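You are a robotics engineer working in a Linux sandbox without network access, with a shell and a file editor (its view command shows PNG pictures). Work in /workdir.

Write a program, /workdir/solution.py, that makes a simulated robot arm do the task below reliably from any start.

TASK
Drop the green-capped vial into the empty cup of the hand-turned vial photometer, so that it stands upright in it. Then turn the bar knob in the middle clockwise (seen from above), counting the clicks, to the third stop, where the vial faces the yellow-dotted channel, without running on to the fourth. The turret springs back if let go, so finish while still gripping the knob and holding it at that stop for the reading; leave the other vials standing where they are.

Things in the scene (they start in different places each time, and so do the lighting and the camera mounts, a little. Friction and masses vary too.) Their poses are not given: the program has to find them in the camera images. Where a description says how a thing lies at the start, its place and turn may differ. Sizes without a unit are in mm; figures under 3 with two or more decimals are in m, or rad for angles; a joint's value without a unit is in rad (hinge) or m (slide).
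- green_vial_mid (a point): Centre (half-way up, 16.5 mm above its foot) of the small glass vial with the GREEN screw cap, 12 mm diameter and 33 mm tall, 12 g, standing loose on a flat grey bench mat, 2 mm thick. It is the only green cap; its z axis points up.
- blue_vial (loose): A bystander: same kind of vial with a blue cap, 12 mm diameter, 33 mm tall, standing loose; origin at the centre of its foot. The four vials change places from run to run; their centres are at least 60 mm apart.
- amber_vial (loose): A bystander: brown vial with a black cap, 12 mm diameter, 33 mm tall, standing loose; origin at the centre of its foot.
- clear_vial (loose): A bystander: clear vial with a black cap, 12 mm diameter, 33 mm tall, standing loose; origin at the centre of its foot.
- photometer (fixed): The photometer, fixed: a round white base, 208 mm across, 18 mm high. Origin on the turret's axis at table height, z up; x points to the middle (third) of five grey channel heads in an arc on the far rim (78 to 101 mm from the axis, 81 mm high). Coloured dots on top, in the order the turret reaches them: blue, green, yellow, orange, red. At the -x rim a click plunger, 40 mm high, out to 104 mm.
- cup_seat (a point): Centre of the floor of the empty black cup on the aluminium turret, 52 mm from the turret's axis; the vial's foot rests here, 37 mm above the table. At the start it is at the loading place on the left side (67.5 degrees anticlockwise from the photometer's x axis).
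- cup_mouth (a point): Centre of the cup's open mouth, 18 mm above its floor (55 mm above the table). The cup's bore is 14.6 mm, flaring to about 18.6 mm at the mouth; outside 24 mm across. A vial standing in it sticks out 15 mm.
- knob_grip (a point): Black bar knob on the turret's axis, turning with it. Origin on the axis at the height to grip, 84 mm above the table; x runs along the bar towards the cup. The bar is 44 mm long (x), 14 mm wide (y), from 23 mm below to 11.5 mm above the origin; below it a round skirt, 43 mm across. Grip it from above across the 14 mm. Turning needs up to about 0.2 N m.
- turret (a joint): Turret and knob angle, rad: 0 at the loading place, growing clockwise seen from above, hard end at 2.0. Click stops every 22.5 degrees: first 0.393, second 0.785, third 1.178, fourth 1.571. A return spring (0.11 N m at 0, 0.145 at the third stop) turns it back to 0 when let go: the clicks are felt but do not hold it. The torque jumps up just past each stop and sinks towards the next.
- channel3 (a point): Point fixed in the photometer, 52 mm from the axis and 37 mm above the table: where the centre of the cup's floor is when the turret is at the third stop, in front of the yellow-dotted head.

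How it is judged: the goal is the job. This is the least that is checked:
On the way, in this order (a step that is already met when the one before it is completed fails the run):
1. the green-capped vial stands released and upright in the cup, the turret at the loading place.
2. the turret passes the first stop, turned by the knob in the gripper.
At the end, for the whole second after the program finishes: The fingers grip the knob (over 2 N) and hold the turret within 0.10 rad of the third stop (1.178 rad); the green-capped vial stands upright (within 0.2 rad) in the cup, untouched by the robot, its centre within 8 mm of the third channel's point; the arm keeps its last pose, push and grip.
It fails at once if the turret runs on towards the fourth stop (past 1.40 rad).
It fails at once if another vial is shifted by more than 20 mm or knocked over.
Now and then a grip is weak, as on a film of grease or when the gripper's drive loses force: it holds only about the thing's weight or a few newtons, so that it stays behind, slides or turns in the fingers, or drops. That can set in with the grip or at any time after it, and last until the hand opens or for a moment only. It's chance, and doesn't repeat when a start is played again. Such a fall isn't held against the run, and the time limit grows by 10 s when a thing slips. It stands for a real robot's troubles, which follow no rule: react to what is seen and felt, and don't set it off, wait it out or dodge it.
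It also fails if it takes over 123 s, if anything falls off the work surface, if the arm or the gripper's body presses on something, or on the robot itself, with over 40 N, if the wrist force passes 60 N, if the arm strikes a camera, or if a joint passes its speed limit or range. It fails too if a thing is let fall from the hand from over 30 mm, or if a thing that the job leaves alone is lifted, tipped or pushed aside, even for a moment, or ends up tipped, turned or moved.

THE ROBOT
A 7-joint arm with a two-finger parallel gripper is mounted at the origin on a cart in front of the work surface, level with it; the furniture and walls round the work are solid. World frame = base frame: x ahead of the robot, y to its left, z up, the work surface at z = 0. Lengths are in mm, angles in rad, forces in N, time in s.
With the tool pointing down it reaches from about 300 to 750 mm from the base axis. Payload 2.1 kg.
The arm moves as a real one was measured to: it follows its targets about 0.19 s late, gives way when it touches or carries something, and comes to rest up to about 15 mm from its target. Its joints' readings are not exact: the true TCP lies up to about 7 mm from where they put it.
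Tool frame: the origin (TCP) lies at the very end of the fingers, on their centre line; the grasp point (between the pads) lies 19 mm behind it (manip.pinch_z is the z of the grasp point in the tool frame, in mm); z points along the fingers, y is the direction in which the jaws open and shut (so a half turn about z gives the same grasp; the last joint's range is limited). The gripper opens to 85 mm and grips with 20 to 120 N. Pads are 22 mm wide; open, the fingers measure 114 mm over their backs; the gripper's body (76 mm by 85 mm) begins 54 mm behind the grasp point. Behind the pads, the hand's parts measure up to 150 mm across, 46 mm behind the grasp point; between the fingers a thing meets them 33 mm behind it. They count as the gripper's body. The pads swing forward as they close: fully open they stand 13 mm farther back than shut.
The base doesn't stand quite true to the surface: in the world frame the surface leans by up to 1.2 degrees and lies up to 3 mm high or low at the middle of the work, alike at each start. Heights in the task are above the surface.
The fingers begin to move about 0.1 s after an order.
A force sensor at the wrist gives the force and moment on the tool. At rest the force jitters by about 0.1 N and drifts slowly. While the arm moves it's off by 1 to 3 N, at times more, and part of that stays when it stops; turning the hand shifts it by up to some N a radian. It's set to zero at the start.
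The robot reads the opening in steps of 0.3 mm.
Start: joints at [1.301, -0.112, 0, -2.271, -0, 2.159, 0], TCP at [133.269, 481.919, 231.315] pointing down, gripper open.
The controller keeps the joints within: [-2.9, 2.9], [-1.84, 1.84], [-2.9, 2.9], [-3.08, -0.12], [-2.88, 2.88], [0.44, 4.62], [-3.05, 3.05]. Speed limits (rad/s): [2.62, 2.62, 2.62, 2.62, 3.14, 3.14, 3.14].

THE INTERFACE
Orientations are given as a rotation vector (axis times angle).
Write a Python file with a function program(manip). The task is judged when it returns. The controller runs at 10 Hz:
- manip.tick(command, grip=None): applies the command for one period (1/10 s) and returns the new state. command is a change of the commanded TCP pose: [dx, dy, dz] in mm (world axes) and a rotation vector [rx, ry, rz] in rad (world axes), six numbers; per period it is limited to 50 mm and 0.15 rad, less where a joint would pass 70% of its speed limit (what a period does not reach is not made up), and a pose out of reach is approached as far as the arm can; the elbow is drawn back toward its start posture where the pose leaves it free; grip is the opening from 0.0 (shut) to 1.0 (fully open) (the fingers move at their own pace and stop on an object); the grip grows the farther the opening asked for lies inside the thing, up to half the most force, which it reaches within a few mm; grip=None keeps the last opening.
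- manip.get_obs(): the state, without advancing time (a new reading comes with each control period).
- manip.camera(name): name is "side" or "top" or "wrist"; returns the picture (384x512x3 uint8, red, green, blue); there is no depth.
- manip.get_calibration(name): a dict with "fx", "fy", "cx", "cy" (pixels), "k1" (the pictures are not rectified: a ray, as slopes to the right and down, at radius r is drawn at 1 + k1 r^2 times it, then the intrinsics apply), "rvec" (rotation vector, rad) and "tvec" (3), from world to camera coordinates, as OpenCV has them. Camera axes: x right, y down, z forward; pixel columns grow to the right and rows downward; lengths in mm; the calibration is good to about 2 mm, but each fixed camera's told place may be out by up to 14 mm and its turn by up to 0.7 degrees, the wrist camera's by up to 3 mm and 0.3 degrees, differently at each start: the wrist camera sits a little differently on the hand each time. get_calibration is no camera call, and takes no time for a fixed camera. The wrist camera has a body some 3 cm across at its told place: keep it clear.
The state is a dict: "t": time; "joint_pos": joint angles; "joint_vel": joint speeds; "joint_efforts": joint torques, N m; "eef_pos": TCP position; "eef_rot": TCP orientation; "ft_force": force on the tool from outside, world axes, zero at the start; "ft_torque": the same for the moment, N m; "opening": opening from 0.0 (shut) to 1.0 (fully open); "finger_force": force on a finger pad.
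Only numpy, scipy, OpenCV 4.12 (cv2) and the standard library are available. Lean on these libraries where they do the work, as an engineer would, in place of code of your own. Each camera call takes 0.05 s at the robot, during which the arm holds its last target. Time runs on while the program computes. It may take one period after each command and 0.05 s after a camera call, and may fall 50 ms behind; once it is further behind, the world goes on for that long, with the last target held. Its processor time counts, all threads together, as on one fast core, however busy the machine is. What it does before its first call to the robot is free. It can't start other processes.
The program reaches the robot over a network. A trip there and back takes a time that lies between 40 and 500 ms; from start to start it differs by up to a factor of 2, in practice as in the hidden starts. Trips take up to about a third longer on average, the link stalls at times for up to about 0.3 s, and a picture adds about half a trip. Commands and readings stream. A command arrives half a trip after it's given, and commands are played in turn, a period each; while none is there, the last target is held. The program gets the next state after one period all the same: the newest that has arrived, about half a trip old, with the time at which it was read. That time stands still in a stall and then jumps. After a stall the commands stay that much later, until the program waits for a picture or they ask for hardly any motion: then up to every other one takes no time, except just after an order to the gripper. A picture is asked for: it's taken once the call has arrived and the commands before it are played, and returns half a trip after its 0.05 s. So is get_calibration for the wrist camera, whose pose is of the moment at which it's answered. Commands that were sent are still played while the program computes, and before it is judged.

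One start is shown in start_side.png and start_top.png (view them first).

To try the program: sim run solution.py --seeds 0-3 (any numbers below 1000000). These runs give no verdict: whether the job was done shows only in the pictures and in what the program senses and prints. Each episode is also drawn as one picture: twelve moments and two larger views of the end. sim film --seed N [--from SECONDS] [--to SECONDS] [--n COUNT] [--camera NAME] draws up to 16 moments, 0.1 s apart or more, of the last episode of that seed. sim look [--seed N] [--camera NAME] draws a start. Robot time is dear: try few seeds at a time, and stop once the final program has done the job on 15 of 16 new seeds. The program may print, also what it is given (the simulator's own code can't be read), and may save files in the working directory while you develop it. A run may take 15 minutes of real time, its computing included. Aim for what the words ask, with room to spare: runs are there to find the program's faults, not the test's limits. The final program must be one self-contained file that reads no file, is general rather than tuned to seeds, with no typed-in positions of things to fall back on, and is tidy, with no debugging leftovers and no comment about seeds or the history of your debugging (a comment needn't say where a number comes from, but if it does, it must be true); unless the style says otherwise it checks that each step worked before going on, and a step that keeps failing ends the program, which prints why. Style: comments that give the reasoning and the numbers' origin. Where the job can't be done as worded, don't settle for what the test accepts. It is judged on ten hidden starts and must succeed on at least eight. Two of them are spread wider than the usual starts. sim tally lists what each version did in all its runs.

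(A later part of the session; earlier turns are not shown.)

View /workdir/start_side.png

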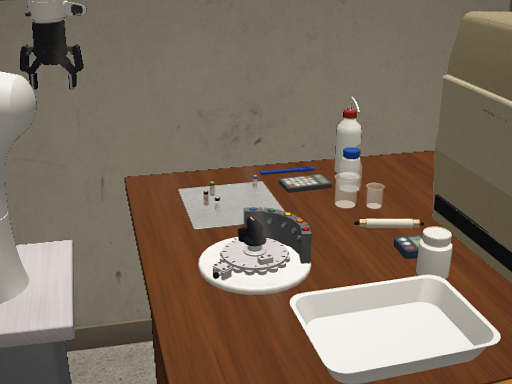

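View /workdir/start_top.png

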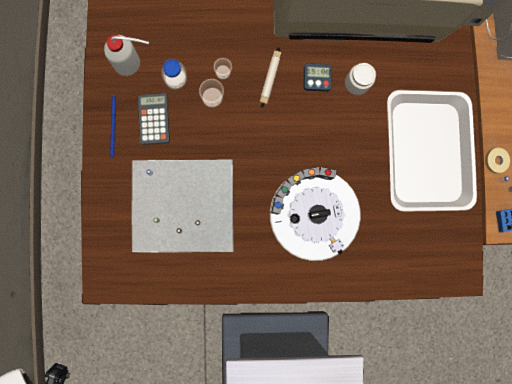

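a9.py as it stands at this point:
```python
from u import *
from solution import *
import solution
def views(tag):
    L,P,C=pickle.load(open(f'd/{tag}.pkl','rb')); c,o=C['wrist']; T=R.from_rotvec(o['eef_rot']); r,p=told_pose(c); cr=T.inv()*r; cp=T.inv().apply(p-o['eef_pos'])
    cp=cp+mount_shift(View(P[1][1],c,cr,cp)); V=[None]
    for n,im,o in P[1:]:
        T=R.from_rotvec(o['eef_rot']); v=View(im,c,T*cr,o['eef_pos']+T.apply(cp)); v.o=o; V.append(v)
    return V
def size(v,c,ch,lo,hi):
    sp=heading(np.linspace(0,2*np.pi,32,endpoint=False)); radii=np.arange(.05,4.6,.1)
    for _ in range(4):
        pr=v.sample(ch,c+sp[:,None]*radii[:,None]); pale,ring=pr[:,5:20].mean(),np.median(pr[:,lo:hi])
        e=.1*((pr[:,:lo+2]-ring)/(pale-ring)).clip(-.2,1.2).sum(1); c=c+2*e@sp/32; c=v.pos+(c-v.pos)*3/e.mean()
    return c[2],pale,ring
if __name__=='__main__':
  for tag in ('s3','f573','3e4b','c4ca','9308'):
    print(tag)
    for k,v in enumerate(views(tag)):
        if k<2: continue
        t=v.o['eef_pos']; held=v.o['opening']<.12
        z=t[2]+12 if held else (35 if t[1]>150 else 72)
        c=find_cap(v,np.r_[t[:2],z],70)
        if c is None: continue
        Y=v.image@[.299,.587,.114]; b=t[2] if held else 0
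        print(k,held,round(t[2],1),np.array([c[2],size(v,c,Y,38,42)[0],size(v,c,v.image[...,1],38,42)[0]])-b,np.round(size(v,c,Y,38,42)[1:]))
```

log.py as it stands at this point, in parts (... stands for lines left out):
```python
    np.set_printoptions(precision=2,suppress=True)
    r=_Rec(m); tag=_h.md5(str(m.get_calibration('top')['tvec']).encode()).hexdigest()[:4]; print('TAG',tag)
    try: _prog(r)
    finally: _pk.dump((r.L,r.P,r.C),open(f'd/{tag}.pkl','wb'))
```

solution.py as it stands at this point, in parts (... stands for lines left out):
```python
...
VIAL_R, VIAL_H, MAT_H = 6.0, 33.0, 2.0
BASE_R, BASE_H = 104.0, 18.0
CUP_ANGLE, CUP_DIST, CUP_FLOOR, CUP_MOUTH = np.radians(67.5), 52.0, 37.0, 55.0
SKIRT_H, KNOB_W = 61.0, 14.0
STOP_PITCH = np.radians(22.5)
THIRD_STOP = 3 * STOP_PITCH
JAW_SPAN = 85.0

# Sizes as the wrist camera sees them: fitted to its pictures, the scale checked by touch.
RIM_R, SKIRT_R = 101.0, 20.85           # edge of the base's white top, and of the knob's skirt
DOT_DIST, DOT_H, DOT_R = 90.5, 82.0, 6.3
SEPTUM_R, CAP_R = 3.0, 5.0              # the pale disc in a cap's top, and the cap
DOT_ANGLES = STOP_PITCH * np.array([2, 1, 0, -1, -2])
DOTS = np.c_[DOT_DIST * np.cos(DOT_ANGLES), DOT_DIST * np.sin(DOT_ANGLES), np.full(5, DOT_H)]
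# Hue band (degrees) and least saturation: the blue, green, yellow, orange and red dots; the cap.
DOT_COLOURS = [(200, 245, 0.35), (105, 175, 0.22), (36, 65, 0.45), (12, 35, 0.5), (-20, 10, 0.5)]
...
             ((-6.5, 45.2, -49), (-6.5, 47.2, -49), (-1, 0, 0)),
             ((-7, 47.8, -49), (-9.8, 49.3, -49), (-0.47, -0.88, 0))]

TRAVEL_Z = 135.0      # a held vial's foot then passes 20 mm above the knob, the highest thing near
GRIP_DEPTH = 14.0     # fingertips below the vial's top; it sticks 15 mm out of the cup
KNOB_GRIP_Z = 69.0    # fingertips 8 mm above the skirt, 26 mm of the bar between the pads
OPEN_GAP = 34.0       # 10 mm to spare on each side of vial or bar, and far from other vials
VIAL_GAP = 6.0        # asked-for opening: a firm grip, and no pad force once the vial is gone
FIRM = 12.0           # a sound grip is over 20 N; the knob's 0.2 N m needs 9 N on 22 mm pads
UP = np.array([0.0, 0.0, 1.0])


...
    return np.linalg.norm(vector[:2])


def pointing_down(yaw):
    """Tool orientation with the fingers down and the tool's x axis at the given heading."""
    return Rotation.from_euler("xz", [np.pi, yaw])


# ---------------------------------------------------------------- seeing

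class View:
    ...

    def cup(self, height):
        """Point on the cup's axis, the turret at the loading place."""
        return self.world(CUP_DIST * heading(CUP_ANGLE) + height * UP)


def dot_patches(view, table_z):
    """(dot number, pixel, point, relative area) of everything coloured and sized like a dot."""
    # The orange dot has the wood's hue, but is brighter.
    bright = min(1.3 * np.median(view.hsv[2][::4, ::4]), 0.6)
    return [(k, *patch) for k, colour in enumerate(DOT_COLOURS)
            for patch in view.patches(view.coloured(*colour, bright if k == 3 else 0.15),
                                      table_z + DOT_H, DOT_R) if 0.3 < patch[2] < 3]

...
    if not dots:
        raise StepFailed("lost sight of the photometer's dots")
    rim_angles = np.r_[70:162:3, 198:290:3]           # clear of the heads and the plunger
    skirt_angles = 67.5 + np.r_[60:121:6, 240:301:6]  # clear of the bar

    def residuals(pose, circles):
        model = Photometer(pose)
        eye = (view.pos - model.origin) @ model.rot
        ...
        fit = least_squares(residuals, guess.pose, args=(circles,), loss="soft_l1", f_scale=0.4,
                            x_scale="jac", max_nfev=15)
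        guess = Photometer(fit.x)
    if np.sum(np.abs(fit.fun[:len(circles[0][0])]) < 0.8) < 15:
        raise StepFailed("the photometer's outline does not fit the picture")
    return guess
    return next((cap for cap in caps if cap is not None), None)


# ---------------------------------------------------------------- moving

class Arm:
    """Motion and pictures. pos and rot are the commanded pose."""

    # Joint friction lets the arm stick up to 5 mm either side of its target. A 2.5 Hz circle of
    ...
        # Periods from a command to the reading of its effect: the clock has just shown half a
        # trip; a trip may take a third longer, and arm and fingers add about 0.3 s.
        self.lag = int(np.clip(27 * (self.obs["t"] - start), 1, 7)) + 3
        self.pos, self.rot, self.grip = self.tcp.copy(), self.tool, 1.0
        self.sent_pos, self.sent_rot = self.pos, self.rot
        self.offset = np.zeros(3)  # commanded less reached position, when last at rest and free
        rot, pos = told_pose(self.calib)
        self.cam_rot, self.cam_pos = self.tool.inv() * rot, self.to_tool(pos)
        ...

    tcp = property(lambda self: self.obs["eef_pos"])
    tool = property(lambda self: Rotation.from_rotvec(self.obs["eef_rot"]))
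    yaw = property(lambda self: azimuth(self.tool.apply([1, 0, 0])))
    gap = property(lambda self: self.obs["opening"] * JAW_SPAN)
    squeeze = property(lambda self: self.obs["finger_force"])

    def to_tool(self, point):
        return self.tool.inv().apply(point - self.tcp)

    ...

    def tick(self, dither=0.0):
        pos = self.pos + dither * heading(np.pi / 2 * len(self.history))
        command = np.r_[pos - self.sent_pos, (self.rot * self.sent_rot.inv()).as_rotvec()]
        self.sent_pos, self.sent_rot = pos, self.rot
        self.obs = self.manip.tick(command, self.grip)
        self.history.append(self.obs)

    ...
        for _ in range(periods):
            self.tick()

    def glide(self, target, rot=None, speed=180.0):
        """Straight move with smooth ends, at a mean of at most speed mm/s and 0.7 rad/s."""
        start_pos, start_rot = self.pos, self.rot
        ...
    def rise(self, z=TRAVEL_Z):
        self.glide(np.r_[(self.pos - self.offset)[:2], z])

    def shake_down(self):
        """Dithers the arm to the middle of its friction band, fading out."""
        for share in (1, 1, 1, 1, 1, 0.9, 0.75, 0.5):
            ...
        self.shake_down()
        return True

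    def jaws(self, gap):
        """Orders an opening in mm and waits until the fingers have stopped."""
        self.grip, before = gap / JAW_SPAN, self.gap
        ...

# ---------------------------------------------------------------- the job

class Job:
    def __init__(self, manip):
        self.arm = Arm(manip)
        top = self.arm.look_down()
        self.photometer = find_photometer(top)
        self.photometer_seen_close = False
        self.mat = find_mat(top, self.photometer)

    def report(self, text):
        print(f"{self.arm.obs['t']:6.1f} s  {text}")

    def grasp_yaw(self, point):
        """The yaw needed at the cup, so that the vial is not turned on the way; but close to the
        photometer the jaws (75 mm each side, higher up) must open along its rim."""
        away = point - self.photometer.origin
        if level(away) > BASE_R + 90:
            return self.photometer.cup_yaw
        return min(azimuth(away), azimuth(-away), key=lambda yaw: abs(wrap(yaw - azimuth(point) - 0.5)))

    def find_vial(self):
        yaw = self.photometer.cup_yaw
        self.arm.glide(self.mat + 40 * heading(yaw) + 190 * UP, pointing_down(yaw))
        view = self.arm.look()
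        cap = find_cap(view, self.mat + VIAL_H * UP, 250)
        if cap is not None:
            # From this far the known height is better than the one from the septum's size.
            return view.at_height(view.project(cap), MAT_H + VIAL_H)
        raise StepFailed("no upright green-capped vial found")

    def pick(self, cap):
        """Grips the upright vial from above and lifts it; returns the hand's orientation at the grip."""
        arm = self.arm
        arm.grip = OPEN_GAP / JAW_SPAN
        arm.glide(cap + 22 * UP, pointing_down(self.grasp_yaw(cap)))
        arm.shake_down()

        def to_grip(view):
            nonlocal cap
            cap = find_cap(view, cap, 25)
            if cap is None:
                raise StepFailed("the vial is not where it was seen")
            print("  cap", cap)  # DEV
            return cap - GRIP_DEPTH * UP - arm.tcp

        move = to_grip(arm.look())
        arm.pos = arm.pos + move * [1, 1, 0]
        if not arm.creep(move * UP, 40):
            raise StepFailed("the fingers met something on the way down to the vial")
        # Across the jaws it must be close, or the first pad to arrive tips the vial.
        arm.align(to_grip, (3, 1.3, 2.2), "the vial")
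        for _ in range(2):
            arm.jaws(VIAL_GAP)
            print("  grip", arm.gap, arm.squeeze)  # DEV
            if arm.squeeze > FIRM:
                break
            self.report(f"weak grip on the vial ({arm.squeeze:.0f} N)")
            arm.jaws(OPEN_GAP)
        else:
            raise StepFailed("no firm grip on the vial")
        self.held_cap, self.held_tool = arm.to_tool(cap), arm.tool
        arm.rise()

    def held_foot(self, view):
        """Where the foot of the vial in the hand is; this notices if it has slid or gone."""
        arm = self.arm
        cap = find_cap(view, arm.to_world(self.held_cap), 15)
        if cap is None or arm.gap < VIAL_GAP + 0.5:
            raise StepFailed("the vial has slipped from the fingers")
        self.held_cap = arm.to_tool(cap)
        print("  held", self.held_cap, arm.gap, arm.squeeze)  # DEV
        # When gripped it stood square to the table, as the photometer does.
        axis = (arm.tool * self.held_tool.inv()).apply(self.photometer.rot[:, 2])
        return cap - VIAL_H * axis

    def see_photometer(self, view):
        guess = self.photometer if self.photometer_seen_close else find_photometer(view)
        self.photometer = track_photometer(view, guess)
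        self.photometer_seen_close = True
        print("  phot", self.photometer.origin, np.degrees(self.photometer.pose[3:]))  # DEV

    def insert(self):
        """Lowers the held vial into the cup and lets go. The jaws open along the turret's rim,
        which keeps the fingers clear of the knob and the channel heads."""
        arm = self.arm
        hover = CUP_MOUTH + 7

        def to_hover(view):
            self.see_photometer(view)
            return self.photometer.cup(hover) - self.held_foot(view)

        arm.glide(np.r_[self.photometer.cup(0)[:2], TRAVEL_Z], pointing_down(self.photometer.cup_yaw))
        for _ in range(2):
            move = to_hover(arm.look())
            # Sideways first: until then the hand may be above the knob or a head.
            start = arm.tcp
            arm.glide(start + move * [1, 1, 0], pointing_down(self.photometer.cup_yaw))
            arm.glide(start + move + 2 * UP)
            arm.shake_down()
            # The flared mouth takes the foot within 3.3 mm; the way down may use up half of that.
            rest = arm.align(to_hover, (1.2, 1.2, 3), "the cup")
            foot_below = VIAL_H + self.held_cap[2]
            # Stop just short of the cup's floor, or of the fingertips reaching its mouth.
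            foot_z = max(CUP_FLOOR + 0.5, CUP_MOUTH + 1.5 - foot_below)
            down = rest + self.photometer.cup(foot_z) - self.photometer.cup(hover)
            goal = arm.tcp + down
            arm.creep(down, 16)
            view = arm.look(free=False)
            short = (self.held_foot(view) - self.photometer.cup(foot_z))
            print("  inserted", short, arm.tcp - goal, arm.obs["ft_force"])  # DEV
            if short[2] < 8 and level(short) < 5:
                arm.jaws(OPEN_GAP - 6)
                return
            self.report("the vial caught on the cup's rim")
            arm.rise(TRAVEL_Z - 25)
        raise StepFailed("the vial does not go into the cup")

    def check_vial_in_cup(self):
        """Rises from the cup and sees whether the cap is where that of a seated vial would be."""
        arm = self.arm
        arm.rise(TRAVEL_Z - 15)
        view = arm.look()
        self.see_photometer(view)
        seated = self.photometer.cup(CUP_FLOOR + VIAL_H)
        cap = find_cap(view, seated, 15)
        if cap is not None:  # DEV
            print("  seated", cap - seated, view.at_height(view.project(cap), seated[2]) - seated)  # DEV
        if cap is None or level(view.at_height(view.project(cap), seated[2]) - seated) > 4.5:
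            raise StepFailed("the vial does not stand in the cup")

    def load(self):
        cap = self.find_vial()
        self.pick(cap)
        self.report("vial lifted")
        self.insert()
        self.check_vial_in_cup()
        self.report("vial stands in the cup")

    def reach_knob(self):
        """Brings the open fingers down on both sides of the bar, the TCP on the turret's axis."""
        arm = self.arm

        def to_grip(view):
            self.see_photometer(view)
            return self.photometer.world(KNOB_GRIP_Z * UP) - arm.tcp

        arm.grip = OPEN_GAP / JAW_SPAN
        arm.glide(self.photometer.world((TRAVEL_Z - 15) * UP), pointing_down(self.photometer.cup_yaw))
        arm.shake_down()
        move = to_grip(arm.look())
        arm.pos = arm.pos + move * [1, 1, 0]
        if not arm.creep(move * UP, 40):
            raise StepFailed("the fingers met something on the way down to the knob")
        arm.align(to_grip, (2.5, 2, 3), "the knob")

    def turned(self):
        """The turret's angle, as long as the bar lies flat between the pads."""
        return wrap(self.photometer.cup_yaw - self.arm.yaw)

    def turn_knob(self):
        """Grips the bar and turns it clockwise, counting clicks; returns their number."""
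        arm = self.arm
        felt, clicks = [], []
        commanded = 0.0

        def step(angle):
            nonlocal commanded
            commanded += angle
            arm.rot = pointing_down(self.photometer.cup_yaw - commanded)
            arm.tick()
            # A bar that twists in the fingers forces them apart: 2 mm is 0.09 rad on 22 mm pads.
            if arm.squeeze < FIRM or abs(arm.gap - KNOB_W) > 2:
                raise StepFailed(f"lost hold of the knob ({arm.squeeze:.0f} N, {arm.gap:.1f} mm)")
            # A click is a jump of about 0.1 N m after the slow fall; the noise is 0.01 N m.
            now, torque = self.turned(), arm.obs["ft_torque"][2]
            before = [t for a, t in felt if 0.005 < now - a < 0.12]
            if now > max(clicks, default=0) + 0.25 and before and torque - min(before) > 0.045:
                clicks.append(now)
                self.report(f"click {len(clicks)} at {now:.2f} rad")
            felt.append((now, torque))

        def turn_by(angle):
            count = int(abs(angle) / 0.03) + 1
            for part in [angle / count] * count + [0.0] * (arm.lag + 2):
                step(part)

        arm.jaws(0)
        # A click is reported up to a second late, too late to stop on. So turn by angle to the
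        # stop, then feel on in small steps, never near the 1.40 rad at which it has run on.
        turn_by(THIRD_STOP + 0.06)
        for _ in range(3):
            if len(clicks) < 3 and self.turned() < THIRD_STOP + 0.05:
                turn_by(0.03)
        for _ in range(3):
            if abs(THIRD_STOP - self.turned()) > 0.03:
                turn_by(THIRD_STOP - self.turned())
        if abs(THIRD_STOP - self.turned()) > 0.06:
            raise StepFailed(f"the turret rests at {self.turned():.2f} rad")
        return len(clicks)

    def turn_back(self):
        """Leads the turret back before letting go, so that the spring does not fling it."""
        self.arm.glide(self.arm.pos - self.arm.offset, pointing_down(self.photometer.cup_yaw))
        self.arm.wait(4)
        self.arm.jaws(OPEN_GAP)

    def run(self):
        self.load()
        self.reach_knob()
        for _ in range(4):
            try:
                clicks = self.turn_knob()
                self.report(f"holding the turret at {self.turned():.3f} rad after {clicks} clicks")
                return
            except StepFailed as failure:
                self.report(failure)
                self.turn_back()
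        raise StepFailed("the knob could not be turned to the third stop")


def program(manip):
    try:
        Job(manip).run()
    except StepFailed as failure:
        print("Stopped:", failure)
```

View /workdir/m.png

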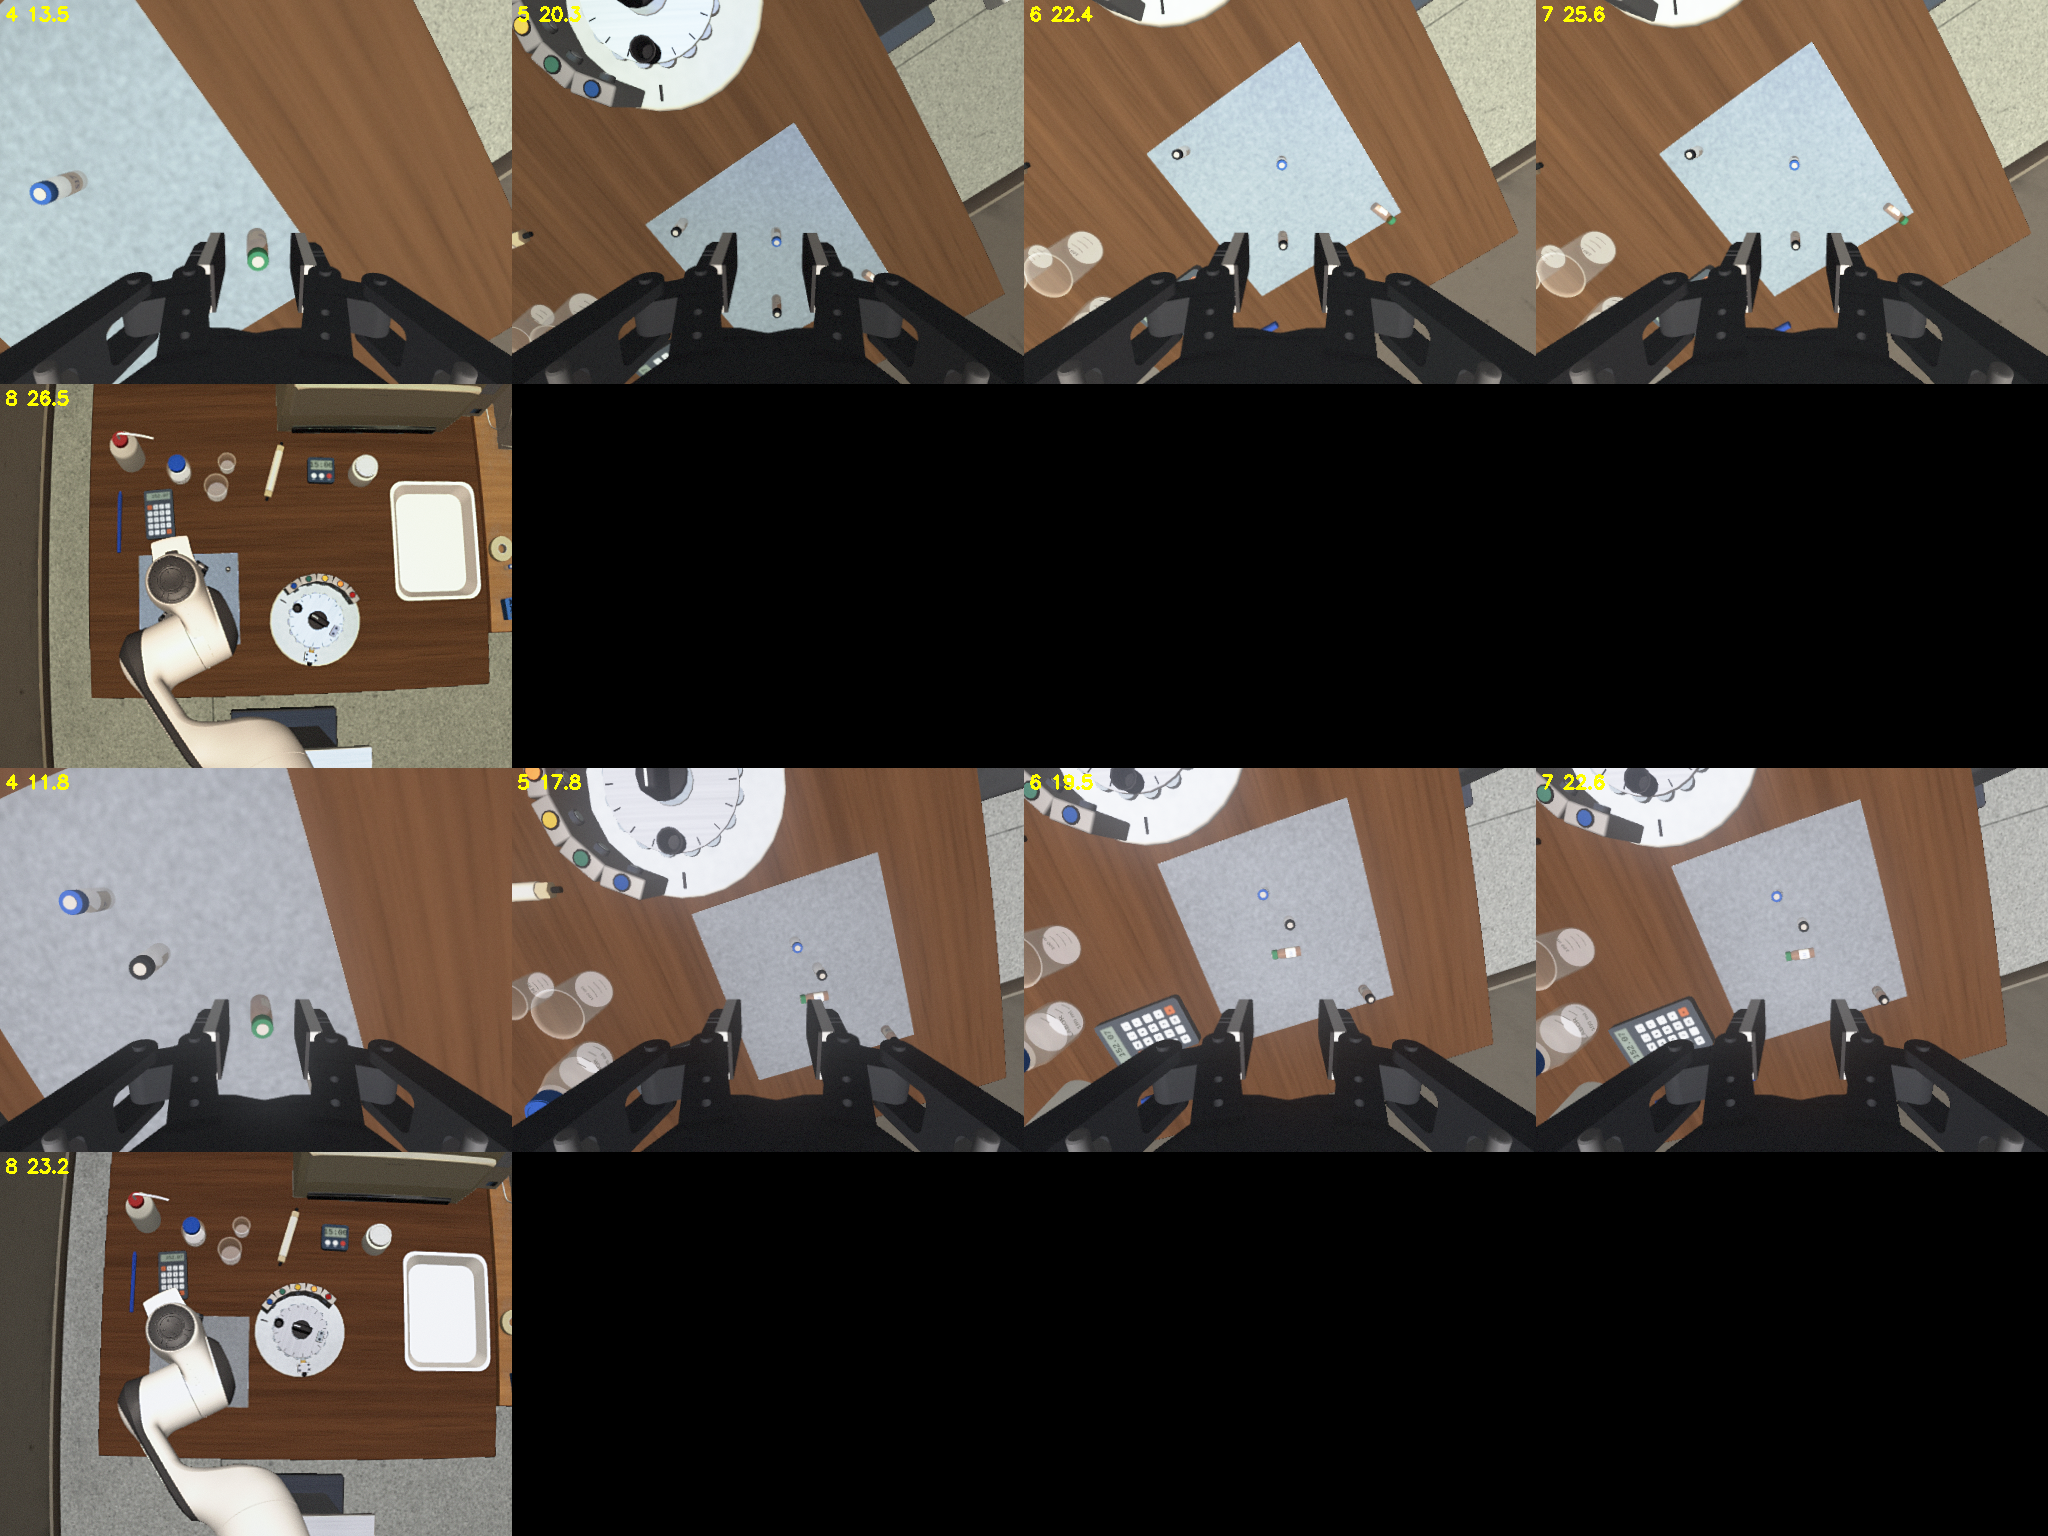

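```bash
cd /workdir; python3 - <<'E'
s=open('solution.py').read()
def rep(a,b,n=1):
    global s
    assert s.count(a)>=1,a
    s=s.replace(a,b)
rep("SKIRT_H, KNOB_W = 61.0, 14.0","SKIRT_H, KNOB_TOP, KNOB_W = 61.0, 95.5, 14.0")
rep("RIM_R, SKIRT_R = 101.0, 20.85           # edge of the base's white top, and of the knob's skirt\n","RIM_R, SKIRT_R = 101.0, 20.85           # edge of the base's white top, and of the knob's skirt\nTURRET_R = 62.0\n")
rep("SEPTUM_R, CAP_R = 3.0, 5.0              # the pale disc in a cap's top, and the cap\n","SEPTUM_R, CAP_R = 3.0, 5.0              # the pale disc in a cap's top, and the cap\nCAP_MID = 29.5                          # middle of the cap above the vial's foot\n")
a=s.index("TRAVEL_Z = 135.0"); b=s.index("UP = np.array")
s=s[:a]+'''# Room that the hand takes at OPEN_GAP, rounded up: boxes (x, y, z ranges) in the tool frame, each
# mirrored in y. Fingertip, knuckle, linkage and body, camera, wrist.
HAND_BOXES = [((-11, 11), (17, 32), (-40, 0)), ((-18, 18), (10, 52), (-62, -40)),
              ((-38, 38), (0, 75), (-150, -65)), ((-90, -45), (0, 45), (-175, -125)),
              ((-60, 60), (0, 60), (-330, -150))]
HAND = np.array([(x, side * y, z) for box in HAND_BOXES for side in (1, -1)
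                 for x, y, z in itertools.product(*(np.linspace(*span, 4) for span in box))])

TRAVEL_Z = 135.0      # a held vial's foot then passes 20 mm above the knob, the highest thing near
SURVEY_Z = 190.0      # from here the wrist camera sees the whole mat
GRIP_DEPTH = 16.5     # fingertips below the vial's top: on the glass, and 15 mm of it can enter the cup
LYING_GRIP = 22.0     # from the foot: still on the glass, and a tilted pad ends above the foot
TILT = np.pi / 4      # the hand leans this much one way, then the other, to stand a vial up
KNOB_GRIP_Z = 69.0    # fingertips 8 mm above the skirt, 26 mm of the bar between the pads
OPEN_GAP = 34.0       # 10 mm to spare on each side of vial or bar
VIAL_GAP = 5.0        # asked for on the vial, which then reads 7 to 9 mm; empty pads do not meet
FIRM = 12.0           # a sound grip is over 20 N; the knob's 0.2 N m needs 9 N on 22 mm pads
'''+s[b:]
a=s.index("def pointing_down"); b=s.index("# ---------------------------------------------------------------- seeing")
s=s[:a]+'''def hand_rotation(yaw, pitch=0.0):
    """Fingers down and the tool's x axis at the heading yaw, then pitched about the jaws' axis:
    a positive pitch swings the fingertips towards that heading."""
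    return Rotation.from_euler("ZXY", [yaw, np.pi, pitch])


'''+s[b:]
rep('''        return self.world(CUP_DIST * heading(CUP_ANGLE) + height * UP)
''','''        return self.world(CUP_DIST * heading(CUP_ANGLE) + height * UP)

    def posts(self):
        """Upright cylinders (x, y, radius, top) that enclose base, turret, knob, cup, plunger, heads."""
        parts = [(np.zeros(3), BASE_R, BASE_H), (np.zeros(3), TURRET_R, CUP_FLOOR),
                 (np.zeros(3), 23, KNOB_TOP), (CUP_DIST * heading(CUP_ANGLE), 12, CUP_MOUTH),
                 ([-84, 0, 0], 22, 40)] + [(dot * [1, 1, 0], 19, DOT_H) for dot in DOTS]
        return [(*self.world(centre)[:2], radius, top) for centre, radius, top in parts]
''')
a=s.index("    def residuals(pose, circles)"); b=s.index("    if np.sum(np.abs(fit.fun")
s=s[:a]+'''    # Over the knob the hand hides the skirt and most dots: keep the orientation found earlier.
    whole = len(dots) >= 3
    prior = np.r_[guess.pose[3], 0, 0] if whole else guess.pose[3:]
    trust = np.array([0, 15, 15]) if whole else 1000  # per rad; the tilts are a degree or so

    def residuals(pose, circles):
        model = Photometer(pose)
        eye = (view.pos - model.origin) @ model.rot
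        parts = []
        for rays, radius, height, weight in circles:
            local = rays @ model.rot
            hits = eye + local * ((height - eye[2]) / local[:, 2:])
            parts.append(weight * (np.hypot(hits[:, 0], hits[:, 1]) - radius))
        dot_misses = view.project(model.world(DOTS[list(dots)])) - list(dots.values())
        return np.concatenate(parts + [2 * dot_misses.ravel(), trust * (pose[3:] - prior)])

    for reach in (14, 5):
        circles = [(circle_edge(view, guess, RIM_R, BASE_H, rim_angles, reach, True), RIM_R, BASE_H, 0.6)]
        if whole and reach == 5:
            skirt = circle_edge(view, guess, SKIRT_R, SKIRT_H, skirt_angles, 4, False)
            circles.append((skirt, SKIRT_R, SKIRT_H, 1.0))
        fit = least_squares(residuals, guess.pose, args=(circles,), loss="soft_l1", f_scale=0.4,
                            x_scale="jac", max_nfev=15)
        guess = Photometer(fit.x)
'''+s[b:]
rep("clear of the bar\n\n    # Over","clear of the bar\n    # Over")
rep('''

# ---------------------------------------------------------------- moving''','''

def lying_axis(view, cap):
    """Heading from foot to cap of a vial lying with the middle of its cap at the point, or None.
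    Glass and label make a 12 mm stripe that differs in colour from the ground on both sides."""
    angles = np.radians(np.arange(0, 360, 3.0))
    along, across = heading(angles)[:, None, None], heading(angles + np.pi / 2)[:, None, None]
    offsets = np.array([-8.5, -3.5, 3.5, 8.5])
    points = cap - along * np.arange(7, CAP_MID - 1, 1.5)[:, None, None] + across * offsets[:, None]
    colours = np.stack([view.sample(view.image[..., k], points) for k in range(3)], -1)
    steps = np.linalg.norm(colours[:, :, [1, 2]] - colours[:, :, [0, 3]], axis=-1)
    score = np.sqrt(np.nan_to_num(steps.min(-1))).mean(1) ** 2
    best = np.argmax(score)
    if score[best] < 15:
        return None
    # The score has a flat top, so take the middle of it.
    weights = np.maximum(score - 0.7 * score[best], 0) * (np.abs(wrap(angles - angles[best])) < 0.5)
    return azimuth(weights @ heading(angles))


def find_bystanders(view, mat):
    """Tops of the black and blue caps that stand on the mat."""
    mat_level = np.nanmedian(view.sample(view.hsv[2], mat + 50 * heading(np.arange(12.0))))
    mask = (view.hsv[2] < 0.6 * mat_level) | view.coloured(200, 245, 0.4)
    mask = cv2.morphologyEx(mask.astype(np.uint8), cv2.MORPH_CLOSE, np.ones((3, 3)))
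    return [point for _, point, area in view.patches(mask, MAT_H + VIAL_H, CAP_R)
            if 0.25 < area < 3 and level(point - mat) < 180]


# ---------------------------------------------------------------- moving''')
rep('"""Motion and pictures. pos and rot are the commanded pose."""','"""Motion and pictures. pos, yaw and pitch are the commanded pose."""')
rep('''        self.pos, self.rot, self.grip = self.tcp.copy(), self.tool, 1.0
        self.sent_pos, self.sent_rot = self.pos, self.rot
''','''        self.pos, self.yaw, self.pitch, self.grip = self.tcp.copy(), self.read_yaw, 0.0, 1.0
        self.sent_pos, self.sent_rot = self.pos, self.tool
''')
rep("    yaw = property(","    read_yaw = property(")
rep('''    squeeze = property(lambda self: self.obs["finger_force"])
''','''    squeeze = property(lambda self: self.obs["finger_force"])
    holding = property(lambda self: VIAL_GAP + 1 < self.gap < 2 * VIAL_R + 4)
''')
rep('''        command = np.r_[pos - self.sent_pos, (self.rot * self.sent_rot.inv()).as_rotvec()]
        self.sent_pos, self.sent_rot = pos, self.rot
''','''        rot = hand_rotation(self.yaw, self.pitch)
        command = np.r_[pos - self.sent_pos, (rot * self.sent_rot.inv()).as_rotvec()]
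        self.sent_pos, self.sent_rot = pos, rot
''')
a=s.index("    def glide("); b=s.index("    def shake_down")
s=s[:a]+'''    def glide(self, target, yaw=None, pitch=None):
        """Straight move with smooth ends, at a mean of at most 180 mm/s and 0.6 rad/s."""
        start = np.r_[self.pos, self.yaw, self.pitch]
        change = np.r_[target + self.offset, self.yaw if yaw is None else yaw,
                       self.pitch if pitch is None else pitch] - start
        length, turn = np.linalg.norm(change[:3]), np.linalg.norm(change[3:])
        count = int(max(length / 18, turn / 0.06, 0.8 * np.sqrt(length))) + 1
        for share in (1 - np.cos(np.linspace(0, np.pi, count + 1)[1:])) / 2:
            pose = start + share * change
            self.pos, self.yaw, self.pitch = pose[:3], pose[3], pose[4]
            self.tick()

    def rise(self, z=TRAVEL_Z):
        """Straight up to the height, if below it."""
        here = self.pos - self.offset
        if here[2] < z - 5:
            self.glide(np.r_[here[:2], z])

    def travel(self, target, yaw, pitch=0.0):
        """Up, across at a safe height, and straight down to the target."""
        self.rise()
        self.glide(np.r_[target[:2], max(target[2], TRAVEL_Z)], yaw, pitch)
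        if target[2] < TRAVEL_Z:
            self.glide(target)

'''+s[b:]
rep('''    def jaws(self, gap):''','''    def touch_down(self, expected):
        """Lowers the hand until it, or what it holds, meets the surface expected that far below."""
        self.creep(-max(expected - 8, 0) * UP, 30, 5)
        self.wait(self.lag)
        free = self.obs["ft_force"][2]
        for _ in range(40):
            self.pos = self.pos - 1.2 * UP
            self.tick()
            if self.obs["ft_force"][2] - free > 2.5:
                # Take back the commands still under way, which leaves a light touch.
                self.glide(np.r_[(self.pos - self.offset)[:2], self.tcp[2]])
                return
        raise StepFailed("felt no surface below the hand")

    def jaws(self, gap):''')
a=s.index("class Job:"); b=s.index("    def turned(self)")
s=s[:a]+'''class Job:
    def __init__(self, manip):
        self.arm = Arm(manip)
        top = self.arm.look_down()
        self.photometer, self.photometer_seen = find_photometer(top), False
        self.mat = find_mat(top, self.photometer)
        self.bystanders = None
        self.vial_place = self.mat             # where to look for the vial first
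        self.held_cap = self.held_tool = None  # cap in the tool frame; hand's orientation at the grip

    def report(self, text):
        print(f"{self.arm.obs['t']:6.1f} s  {text}")

    # ---- the surroundings

    def see_photometer(self, view):
        guess = self.photometer if self.photometer_seen else find_photometer(view)
        self.photometer, self.photometer_seen = track_photometer(view, guess), True
        print("  phot", self.photometer.origin, np.degrees(self.photometer.pose[3:]))  # DEV

    def look_over_cup(self):
        self.arm.travel(np.r_[self.photometer.cup(0)[:2], TRAVEL_Z], self.photometer.cup_yaw)
        view = self.arm.look()
        self.see_photometer(view)
        return view

    def rest_point(self, view, point, height):
        """Moves a point along its line of sight to the height above turret, base or mat."""
        pixel = view.project(point)
        for radius, top in ((TURRET_R, CUP_FLOOR), (RIM_R, BASE_H)):
            point = view.at_height(pixel, top + height)
            if self.photometer_seen and level(point - self.photometer.origin) < radius:
                return point
        return view.at_height(pixel, MAT_H + height)

    def room(self, tcp, yaw, pitch=0.0):
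        """The hand's least distance from photometer and other vials, counted up to 15 mm; minus
        infinity where the arm can't go. They all stand up, so the way down is no tighter."""
        rot = hand_rotation(yaw, pitch)
        wrist = tcp + rot.apply([0, 0, -250])
        # Keep the last joint 0.4 rad from its limits, and a leaning wrist well within reach.
        if abs(yaw - azimuth(tcp)) > 2.6 or (pitch and not 340 < level(wrist) < 640):
            return -np.inf
        vials = [(*cap[:2], VIAL_R, cap[2]) for cap in self.bystanders]
        posts = np.array(self.photometer.posts() + vials)
        points = (tcp + rot.apply(HAND))[:, None]
        beside = np.linalg.norm(points[..., :2] - posts[:, :2], axis=-1) - posts[:, 2]
        return min(np.maximum(beside, points[..., 2] - posts[:, 3]).min(), 15)

    def free_spot(self, pitches):
        """(point on the mat, yaw) with the most room for the hand at all the pitches."""
        def merit(choice):
            point, yaw = choice
            apart = min([level(point - cap) for cap in self.bystanders] + [60])
            return (min(self.room(point + 8 * UP, yaw, pitch) for pitch in pitches)
                    + 0.5 * apart - 0.01 * level(point - self.mat) - abs(yaw - self.arm.yaw))

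        grid = [self.mat + (x, y, 0) for x in (-55, 0, 55) for y in (-60, -20, 20, 60)]
        return max(itertools.product(grid, azimuth(self.mat) + np.arange(-2, 2.1, 0.5)), key=merit)

    # ---- finding the vial

    def find_vial(self):
        """(top of the cap, None) if the vial stands, (middle of the cap, heading) if it lies."""
        arm, cup = self.arm, self.photometer.cup(0)
        between, aside = (self.mat + cup) / 2, 90 * heading(azimuth(self.mat - cup) + np.pi / 2)
        for place in (self.vial_place, between, self.mat, cup, between + aside, self.photometer.origin):
            # The camera sees best what lies a little behind the fingertips.
            yaw = self.photometer.cup_yaw
            arm.travel(np.r_[(place + 40 * heading(yaw))[:2], SURVEY_Z], yaw)
            view = arm.look()
            if self.bystanders is None:
                self.bystanders = find_bystanders(view, self.mat)
                print("  others", self.bystanders)  # DEV
            found = self.spot_vial(view, place, 250)
            if found is None:
                continue
            cap, axis = found
            # Near the photometer, the top camera's idea of its place is not good enough.
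            if not self.photometer_seen and level(cap - self.photometer.origin) < BASE_R + 100:
                self.look_over_cup()
                cap, axis = self.spot_vial(view, place, 250) or found
            if axis is None:
                return cap, None
            arm.travel(np.r_[(cap + 50 * heading(yaw))[:2], TRAVEL_Z], yaw)
            found = self.spot_vial(arm.look(), cap, 40)
            if found is not None:
                return found
        raise StepFailed("the green-capped vial is not to be found")

    def spot_vial(self, view, near, within):
        """The vial as find_vial returns it, from one picture; None if it is not there."""
        patches = green_patches(view, np.r_[near[:2], VIAL_H], within)
        for patch in patches:
            cap = measure_cap(view, self.rest_point(view, patch, VIAL_H))
            if cap is not None:
                # From afar the known height is better than the one from the septum's size.
                return self.rest_point(view, cap, VIAL_H), None
        green_dot = self.photometer.world(DOTS[1])
        for patch in patches:
            off_dot = level(view.at_height(view.project(patch), green_dot[2]) - green_dot)
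            cap = self.rest_point(view, patch, VIAL_R)
            axis = lying_axis(view, cap)
            if axis is not None and off_dot > (10 if self.photometer_seen else 40):
                return cap, axis
        return None

    # ---- handling the vial

    def close_on_vial(self):
        for _ in range(3):
            self.arm.jaws(VIAL_GAP)
            print("  grip", self.arm.gap, self.arm.squeeze)  # DEV
            if not self.arm.holding:
                break
            if self.arm.squeeze > FIRM:
                return
            self.report(f"weak grip on the vial ({self.arm.squeeze:.0f} N), gripping again")
            self.arm.jaws(OPEN_GAP)
        raise StepFailed("no firm grip on the vial")

    def lift(self):
        self.arm.rise()
        self.arm.wait(3)
        if not self.arm.holding:
            raise StepFailed("the vial has slipped from the fingers")

    def pick(self, cap):
        """Grips the upright vial from above and lifts it."""
        arm, wanted = self.arm, self.photometer.cup_yaw
        # Of the yaws with room, the nearest to the one needed at the cup.
        yaw = max(wanted + np.radians(np.arange(-120, 121, 10)),
                  key=lambda yaw: self.room(cap - GRIP_DEPTH * UP, yaw) - 2 * abs(yaw - wanted))
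        print("  yaw", yaw - wanted, self.room(cap - GRIP_DEPTH * UP, yaw))  # DEV
        if self.room(cap - GRIP_DEPTH * UP, yaw) < 0:
            raise StepFailed("no room for the fingers beside the vial")

        def to_grip(view):
            nonlocal cap
            cap = find_cap(view, cap, 25)
            if cap is None:
                raise StepFailed("the vial is not where it was seen")
            print("  cap", cap)  # DEV
            return cap - GRIP_DEPTH * UP - arm.tcp

        arm.grip = OPEN_GAP / JAW_SPAN
        arm.travel(cap + 20 * UP, yaw)
        arm.shake_down()
        move = to_grip(arm.look())
        arm.pos = arm.pos + move * [1, 1, 0]
        if not arm.creep(move * UP, 40):
            raise StepFailed("the fingers met something on the way down to the vial")
        # Across the jaws it must be close, or the first pad to arrive tips the vial.
        arm.align(to_grip, (3, 1.3, 2.2), "the vial")
        self.held_cap, self.held_tool = arm.to_tool(cap), arm.tool
        self.close_on_vial()
        self.lift()

    def set_down(self, spot, yaw, pitch, below):
        """Puts the held vial, which reaches that far below the TCP, on the mat."""
        self.arm.travel(spot + (below + 22) * UP, yaw, pitch)
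        self.arm.touch_down(22)
        self.arm.jaws(OPEN_GAP)
        self.vial_place = spot

    def right(self, cap, axis):
        """Deals with a lying vial. Gripped with the hand leaning 45 degrees over its cap, it is
        upright once the hand leans 45 degrees the other way. Where there is no room to lean, it
        is gripped from above and laid down where there is, ready for the next round."""
        arm = self.arm

        def grip_point(pitch):
            """The TCP with the pads' lowest edge on the ground, LYING_GRIP from the foot."""
            edge = cap - (CAP_MID - LYING_GRIP) * heading(axis) - VIAL_R * UP
            return edge - hand_rotation(axis, pitch).apply([11, 0, 0]) if pitch else edge - 5 * heading(axis)

        forward = azimuth(cap) + wrap(axis - azimuth(cap))
        backward = azimuth(cap) + wrap(axis + np.pi - azimuth(cap))
        yaw, pitch = forward, -TILT
        if self.room(grip_point(pitch), yaw, pitch) < 5:
            yaw, pitch = max(forward, backward, key=lambda yaw: self.room(grip_point(0), yaw)), 0.0
        print("  right", cap, axis, yaw, pitch, self.room(grip_point(pitch), yaw, pitch))  # DEV
        if self.room(grip_point(pitch), yaw, pitch) < -3:
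            raise StepFailed("no room for the fingers beside the fallen vial")
        hover = 22.0

        def to_hover(view):
            nonlocal cap, axis
            cap = next(iter(green_patches(view, cap, 25)), None)
            seen = None if cap is None else lying_axis(view, cap)
            if seen is None or abs(wrap(seen - axis)) > 0.5:
                raise StepFailed("the fallen vial is not where it was seen")
            arm.glide(arm.pos - arm.offset, arm.yaw + wrap(seen - axis))
            axis = seen
            return grip_point(pitch) + hover * UP - arm.tcp

        arm.grip = OPEN_GAP / JAW_SPAN
        arm.travel(grip_point(pitch) + hover * UP, yaw, pitch)
        arm.shake_down()
        arm.align(to_hover, (3, 2.5, 3), "the fallen vial")
        arm.touch_down(hover)
        self.close_on_vial()
        self.lift()
        if pitch:
            self.set_down(*self.free_spot([TILT, 0]), TILT, LYING_GRIP - 11 * np.sin(TILT))
        else:
            spot, new_axis = self.free_spot([-TILT, 0])
            new_yaw = azimuth(spot) + wrap(new_axis + yaw - forward - azimuth(spot))
            self.set_down(spot, np.clip(new_yaw, azimuth(spot) - 2.6, azimuth(spot) + 2.6), 0.0, 0.0)

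    def held_foot(self, view):
        """Where the foot of the vial in the hand is; this notices if it has slid or gone."""
        arm = self.arm
        cap = find_cap(view, arm.to_world(self.held_cap), 15)
        if cap is None or not arm.holding:
            raise StepFailed("the vial has slipped in the fingers")
        self.held_cap = arm.to_tool(cap)
        print("  held", self.held_cap, arm.gap, arm.squeeze)  # DEV
        # When gripped it stood square to the table, as the photometer does.
        axis = (arm.tool * self.held_tool.inv()).apply(self.photometer.rot[:, 2])
        return cap - VIAL_H * axis

    def insert(self):
        """Lowers the held vial into the cup and lets go. The jaws open along the turret's rim,
        which keeps the fingers clear of the knob and the channel heads."""
        arm = self.arm
        hover = CUP_MOUTH + 7

        def to_hover(view):
            self.see_photometer(view)
            return self.photometer.cup(hover) - self.held_foot(view)

        for _ in range(2):
            foot = self.held_foot(self.look_over_cup())
            target = arm.tcp + self.photometer.cup(hover + 2) - foot
            # Sideways first: until then the hand may be above the knob or a head.
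            arm.glide(np.r_[target[:2], arm.tcp[2]], self.photometer.cup_yaw)
            arm.glide(target)
            arm.shake_down()
            # The flared mouth takes the foot within 3.3 mm; the way down may use up half of that.
            rest = arm.align(to_hover, (1.2, 1.2, 3), "the cup")
            # Stop just short of the cup's floor, or of the fingertips reaching its mouth.
            foot_z = max(CUP_FLOOR + 0.5, CUP_MOUTH + 1.5 - (VIAL_H + self.held_cap[2]))
            arm.creep(rest + self.photometer.cup(foot_z) - self.photometer.cup(hover), 16)
            miss = self.held_foot(arm.look(free=False)) - self.photometer.cup(CUP_FLOOR)
            print("  inserted", miss, arm.obs["ft_force"])  # DEV
            # Half-way down the 18 mm bore it can only drop the rest of the way.
            if miss[2] < 10 and level(miss) < 5:
                arm.jaws(OPEN_GAP - 6)
                self.vial_place = self.photometer.cup(0)
                return
            self.report("the vial caught on the cup's rim")
        raise StepFailed("the vial does not go into the cup")

    def vial_in_cup(self):
        """Looks from above whether the cap is where that of a seated vial would be."""
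        view = self.look_over_cup()
        seated = self.photometer.cup(CUP_FLOOR + VIAL_H)
        cap = find_cap(view, seated, 15)
        if cap is not None:  # DEV
            print("  seated", cap - seated, view.at_height(view.project(cap), seated[2]) - seated)  # DEV
        # On the rim it would be 18 mm higher, and so seem some 5 mm off.
        return cap is not None and level(view.at_height(view.project(cap), seated[2]) - seated) < 3.5

    def empty_hand(self):
        """After a mishap: sets a vial still held down on the mat, or notes where it was lost."""
        arm = self.arm
        arm.rise()
        arm.wait(3)
        if arm.holding:
            self.set_down(*self.free_spot([0]), 0.0, VIAL_H - GRIP_DEPTH)
        elif arm.gap < VIAL_GAP + 1:
            self.vial_place = next((obs["eef_pos"] for obs in reversed(arm.history)
                                    if obs["opening"] * JAW_SPAN > VIAL_GAP + 1), self.vial_place)
        arm.grip = OPEN_GAP / JAW_SPAN

    def load(self):
        """Gets the vial into the cup, from wherever it stands or lies."""
        for _ in range(6):
            cap, axis = self.find_vial()
            self.vial_place = cap
            try:
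                if axis is not None:
                    self.report("the vial lies on its side")
                    self.right(cap, axis)
                    continue
                if level(cap - self.photometer.cup(CUP_MOUTH)) > 8:
                    self.pick(cap)
                    self.report("vial lifted")
                    self.insert()
                if self.vial_in_cup():
                    self.report("the vial stands in the cup")
                    return
                raise StepFailed("the vial does not stand in the cup")
            except StepFailed as failure:
                self.report(failure)
                self.empty_hand()
        raise StepFailed("the vial could not be put into the cup")

    # ---- the knob

    def reach_knob(self):
        """Brings the open fingers down on both sides of the bar, the TCP on the turret's axis."""
        arm = self.arm

        def to_height(height):
            def measure(view):
                self.see_photometer(view)
                return self.photometer.world(height * UP) - arm.tcp
            return measure

        hover = KNOB_TOP + 12
        arm.grip = OPEN_GAP / JAW_SPAN
        arm.travel(self.photometer.world(hover * UP), self.photometer.cup_yaw)
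        arm.shake_down()
        rest = arm.align(to_height(hover), (4, 3, 6), "the knob")
        if not arm.creep(rest - (hover - KNOB_GRIP_Z) * UP, 40):
            raise StepFailed("the fingers met something on the way down to the knob")
        arm.align(to_height(KNOB_GRIP_Z), (2.5, 1.8, 3), "the knob")

'''+s[b:]
rep("wrap(self.photometer.cup_yaw - self.arm.yaw)","wrap(self.photometer.cup_yaw - self.arm.read_yaw)")
rep('''        commanded = 0.0

        def step(angle):
            nonlocal commanded
            commanded += angle
            arm.rot = pointing_down(self.photometer.cup_yaw - commanded)
''','''
        def step(angle):
            arm.yaw -= angle
''')
a=s.index("    def turn_back")
s=s[:a]+'''    def leave_knob(self):
        """Leads the turret back before letting go, so that the spring does not fling it."""
        self.arm.glide(self.arm.pos - self.arm.offset, self.photometer.cup_yaw)
        self.arm.wait(4)
        self.arm.jaws(OPEN_GAP)

    def run(self):
        self.load()
        for attempt in range(4):
            try:
                self.reach_knob()
                clicks = self.turn_knob()
                # Clicks and angle must agree. If they don't on a further try, the angle decides:
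                # a stall in the readings can hide a click.
                if clicks != 3 and attempt == 0:
                    raise StepFailed(f"counted {clicks} clicks up to the third stop")
                self.report(f"holding the turret at {self.turned():.3f} rad after {clicks} clicks")
                return
            except StepFailed as failure:
                self.report(failure)
                self.leave_knob()
            if not self.vial_in_cup():
                self.load()
        raise StepFailed("the knob could not be turned to the third stop")


def program(manip):
    try:
        Job(manip).run()
    except StepFailed as failure:
        print("Stopped:", failure)
'''
open('solution.py','w').write(s)
E
cat > a10.py <<'E'
from a9 import *
import time
print(hand_rotation(.5,.3).apply([0,0,1]),hand_rotation(.5,.3).apply([1,0,0]))
for tag in ('35da','7e39','s3','f573','3e4b','c4ca','9308'):
    V=views(tag); L,P,C=pickle.load(open(f'd/{tag}.pkl','rb')); top=View(P[0][1],C['top'][0]); ph=find_photometer(top); mat=find_mat(top,ph)
    print(tag,np.array(find_bystanders(V[1],mat))[:,:2].tolist().__repr__()[:0],np.array(find_bystanders(V[1],mat))[:,:2].ravel(),find_cap(V[1],mat+33*UP,250))
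    for k,v in enumerate(V):
        if v is None or P[k][0]!='wrist' or (tag not in('35da','7e39') and k>2): continue
        print('  ',k,[(p[:2],lying_axis(v,p)) for p in green_patches(v,np.r_[mat[:2],8],400)])
j=Job.__new__(Job); j.photometer=ph; j.mat=mat; j.bystanders=find_bystanders(V[1],mat); j.arm=type('A',(),dict(yaw=1.))
for p in ([TILT,0],[-TILT,0]):
    t=time.process_time(); s=j.free_spot(p); print(s,j.room(s[0]+8*UP,s[1],p[0]),time.process_time()-t)
E
python3 a10.py
```

```text
[ 0.26  0.14 -0.96] [0.84 0.46 0.3 ]
35da  [492.87 102.39 379.56 177.17 576.76 162.31 492.94 229.81 431.19 309.35 540.71 306.87] [425.95 317.56  23.87]
   1 [(array([423.81, 321.11]), np.float64(2.1713212581930224))]
   2 [(array([430.34, 327.03]), np.float64(1.0795068781330301))]
   3 [(array([432.  , 328.09]), np.float64(1.0163138801141383))]
   4 [(array([431.71, 328.45]), np.float64(1.0247348821641575))]
   5 []
   6 [(array([419.46, 362.09]), np.float64(1.912798413332972))]
   7 [(array([419.57, 361.82]), np.float64(1.902936913962043))]
7e39  [519.18 200.9  621.77 178.26 502.75 237.12 661.57 206.16 632.14 224.43 441.36 339.48 514.14 433.86] [456.79 284.72  24.27]
   1 [(array([454.36, 287.1 ]), np.float64(2.360544166629883))]
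   2 [(array([457.82, 296.64]), np.float64(1.4312935723538862))]
   3 [(array([459.25, 297.98]), np.float64(1.3473477326435255))]
   4 [(array([458.92, 298.38]), np.float64(1.3718428495390202))]
   5 [(array([524.95, 265.39]), np.float64(-0.10601202661169569)), (array([707.03,  47.02]), np.float64(-0.8387886550474929))]
   6 [(array([528.22, 267.89]), np.float64(-0.13714367862600704)), (array([719.36,  28.1 ]), np.float64(-0.8099459662648385))]
   7 [(array([528.07, 267.99]), np.float64(-0.14488438251838034)), (array([719.31,  28.66]), np.float64(-0.7976978649975461))]
s3  [402.73 166.33 339.5  238.11 470.72  90.58 401.08 202.07 387.87 247.07 454.45 176.44 387.08 273.55 394.97 315.75 580.85  90.67 392.89 345.58 570.46 178.36 607.06 167.83
 423.74 387.57 452.73 370.23 463.31 353.99 561.53 290.14 526.48 343.03 549.08 386.76 539.07 407.86 547.95 412.96] [530.61 351.17  29.07]
   1 [(array([534.79, 358.18]), np.float64(1.0908922139758626))]
   2 [(array([536.36, 355.49]), np.float64(0.7800179071628274))]
f573  [476.23 121.93 371.09 194.06 329.54 221.9  533.72 134.04 499.11 188.94 397.06 326.29 369.26 356.49 487.17 323.07 498.61 362.05 579.76 306.93 537.68 342.72 505.67 366.16
 580.54 389.7  533.83 426.1 ] [585.55 310.86  32.68]
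   1 [(array([592.68, 315.72]), np.float64(0.6710743967551497))]
   2 [(array([588.65, 315.81]), np.float64(0.9653637373560843))]
3e4b  [476.75 124.48 449.58 138.1  439.93 190.38 505.31 255.43 398.27 325.83 370.46 357.85 479.88 316.39 428.71 361.21 530.64 376.05 529.89 394.66 582.   387.32] [546.46 235.7   37.54]
   1 [(array([550.94, 236.56]), None)]
   2 [(array([546.06, 242.95]), np.float64(1.3401310827758013))]
c4ca  [406.23 170.65 345.08 185.1  534.72 104.9  343.07 233.14 404.73 205.18 575.09 136.75 444.04 216.41 391.11 269.07 612.   166.92 398.19 323.25 469.73 299.04 570.67 260.36
 672.39 253.74 467.73 355.23 428.13 385.28 515.71 379.88 554.41 376.13 544.32 404.32 552.5  416.73] [562.52 200.48  38.29]
   1 [(array([569.27, 198.47]), np.float64(-0.22465499551713397))]
   2 [(array([561.35, 207.27]), np.float64(1.3157447300920206))]
9308  [501.86  92.05 475.28 119.01 329.31 214.48 391.78 214.43 396.38 324.89 558.34 187.17 470.42 274.15 368.59 358.36 440.09 307.96 590.31 323.29 543.49 361.04 661.93 315.65
 580.19 381.69 525.55 420.92 579.7  395.56] [434.87 316.45  21.48]
   1 [(array([433.83, 318.79]), np.float64(2.0653304393829823))]
   2 [(array([439.57, 325.35]), np.float64(1.1039847451043305))]
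(array([501.88, 189.54,   2.  ]), np.float64(-0.03858901094120715)) 11.533850361304928 0.08329317199999986
(array([501.88, 189.54,   2.  ]), np.float64(1.961410989058793)) 11.665624178646375 0.07023802299999993
```

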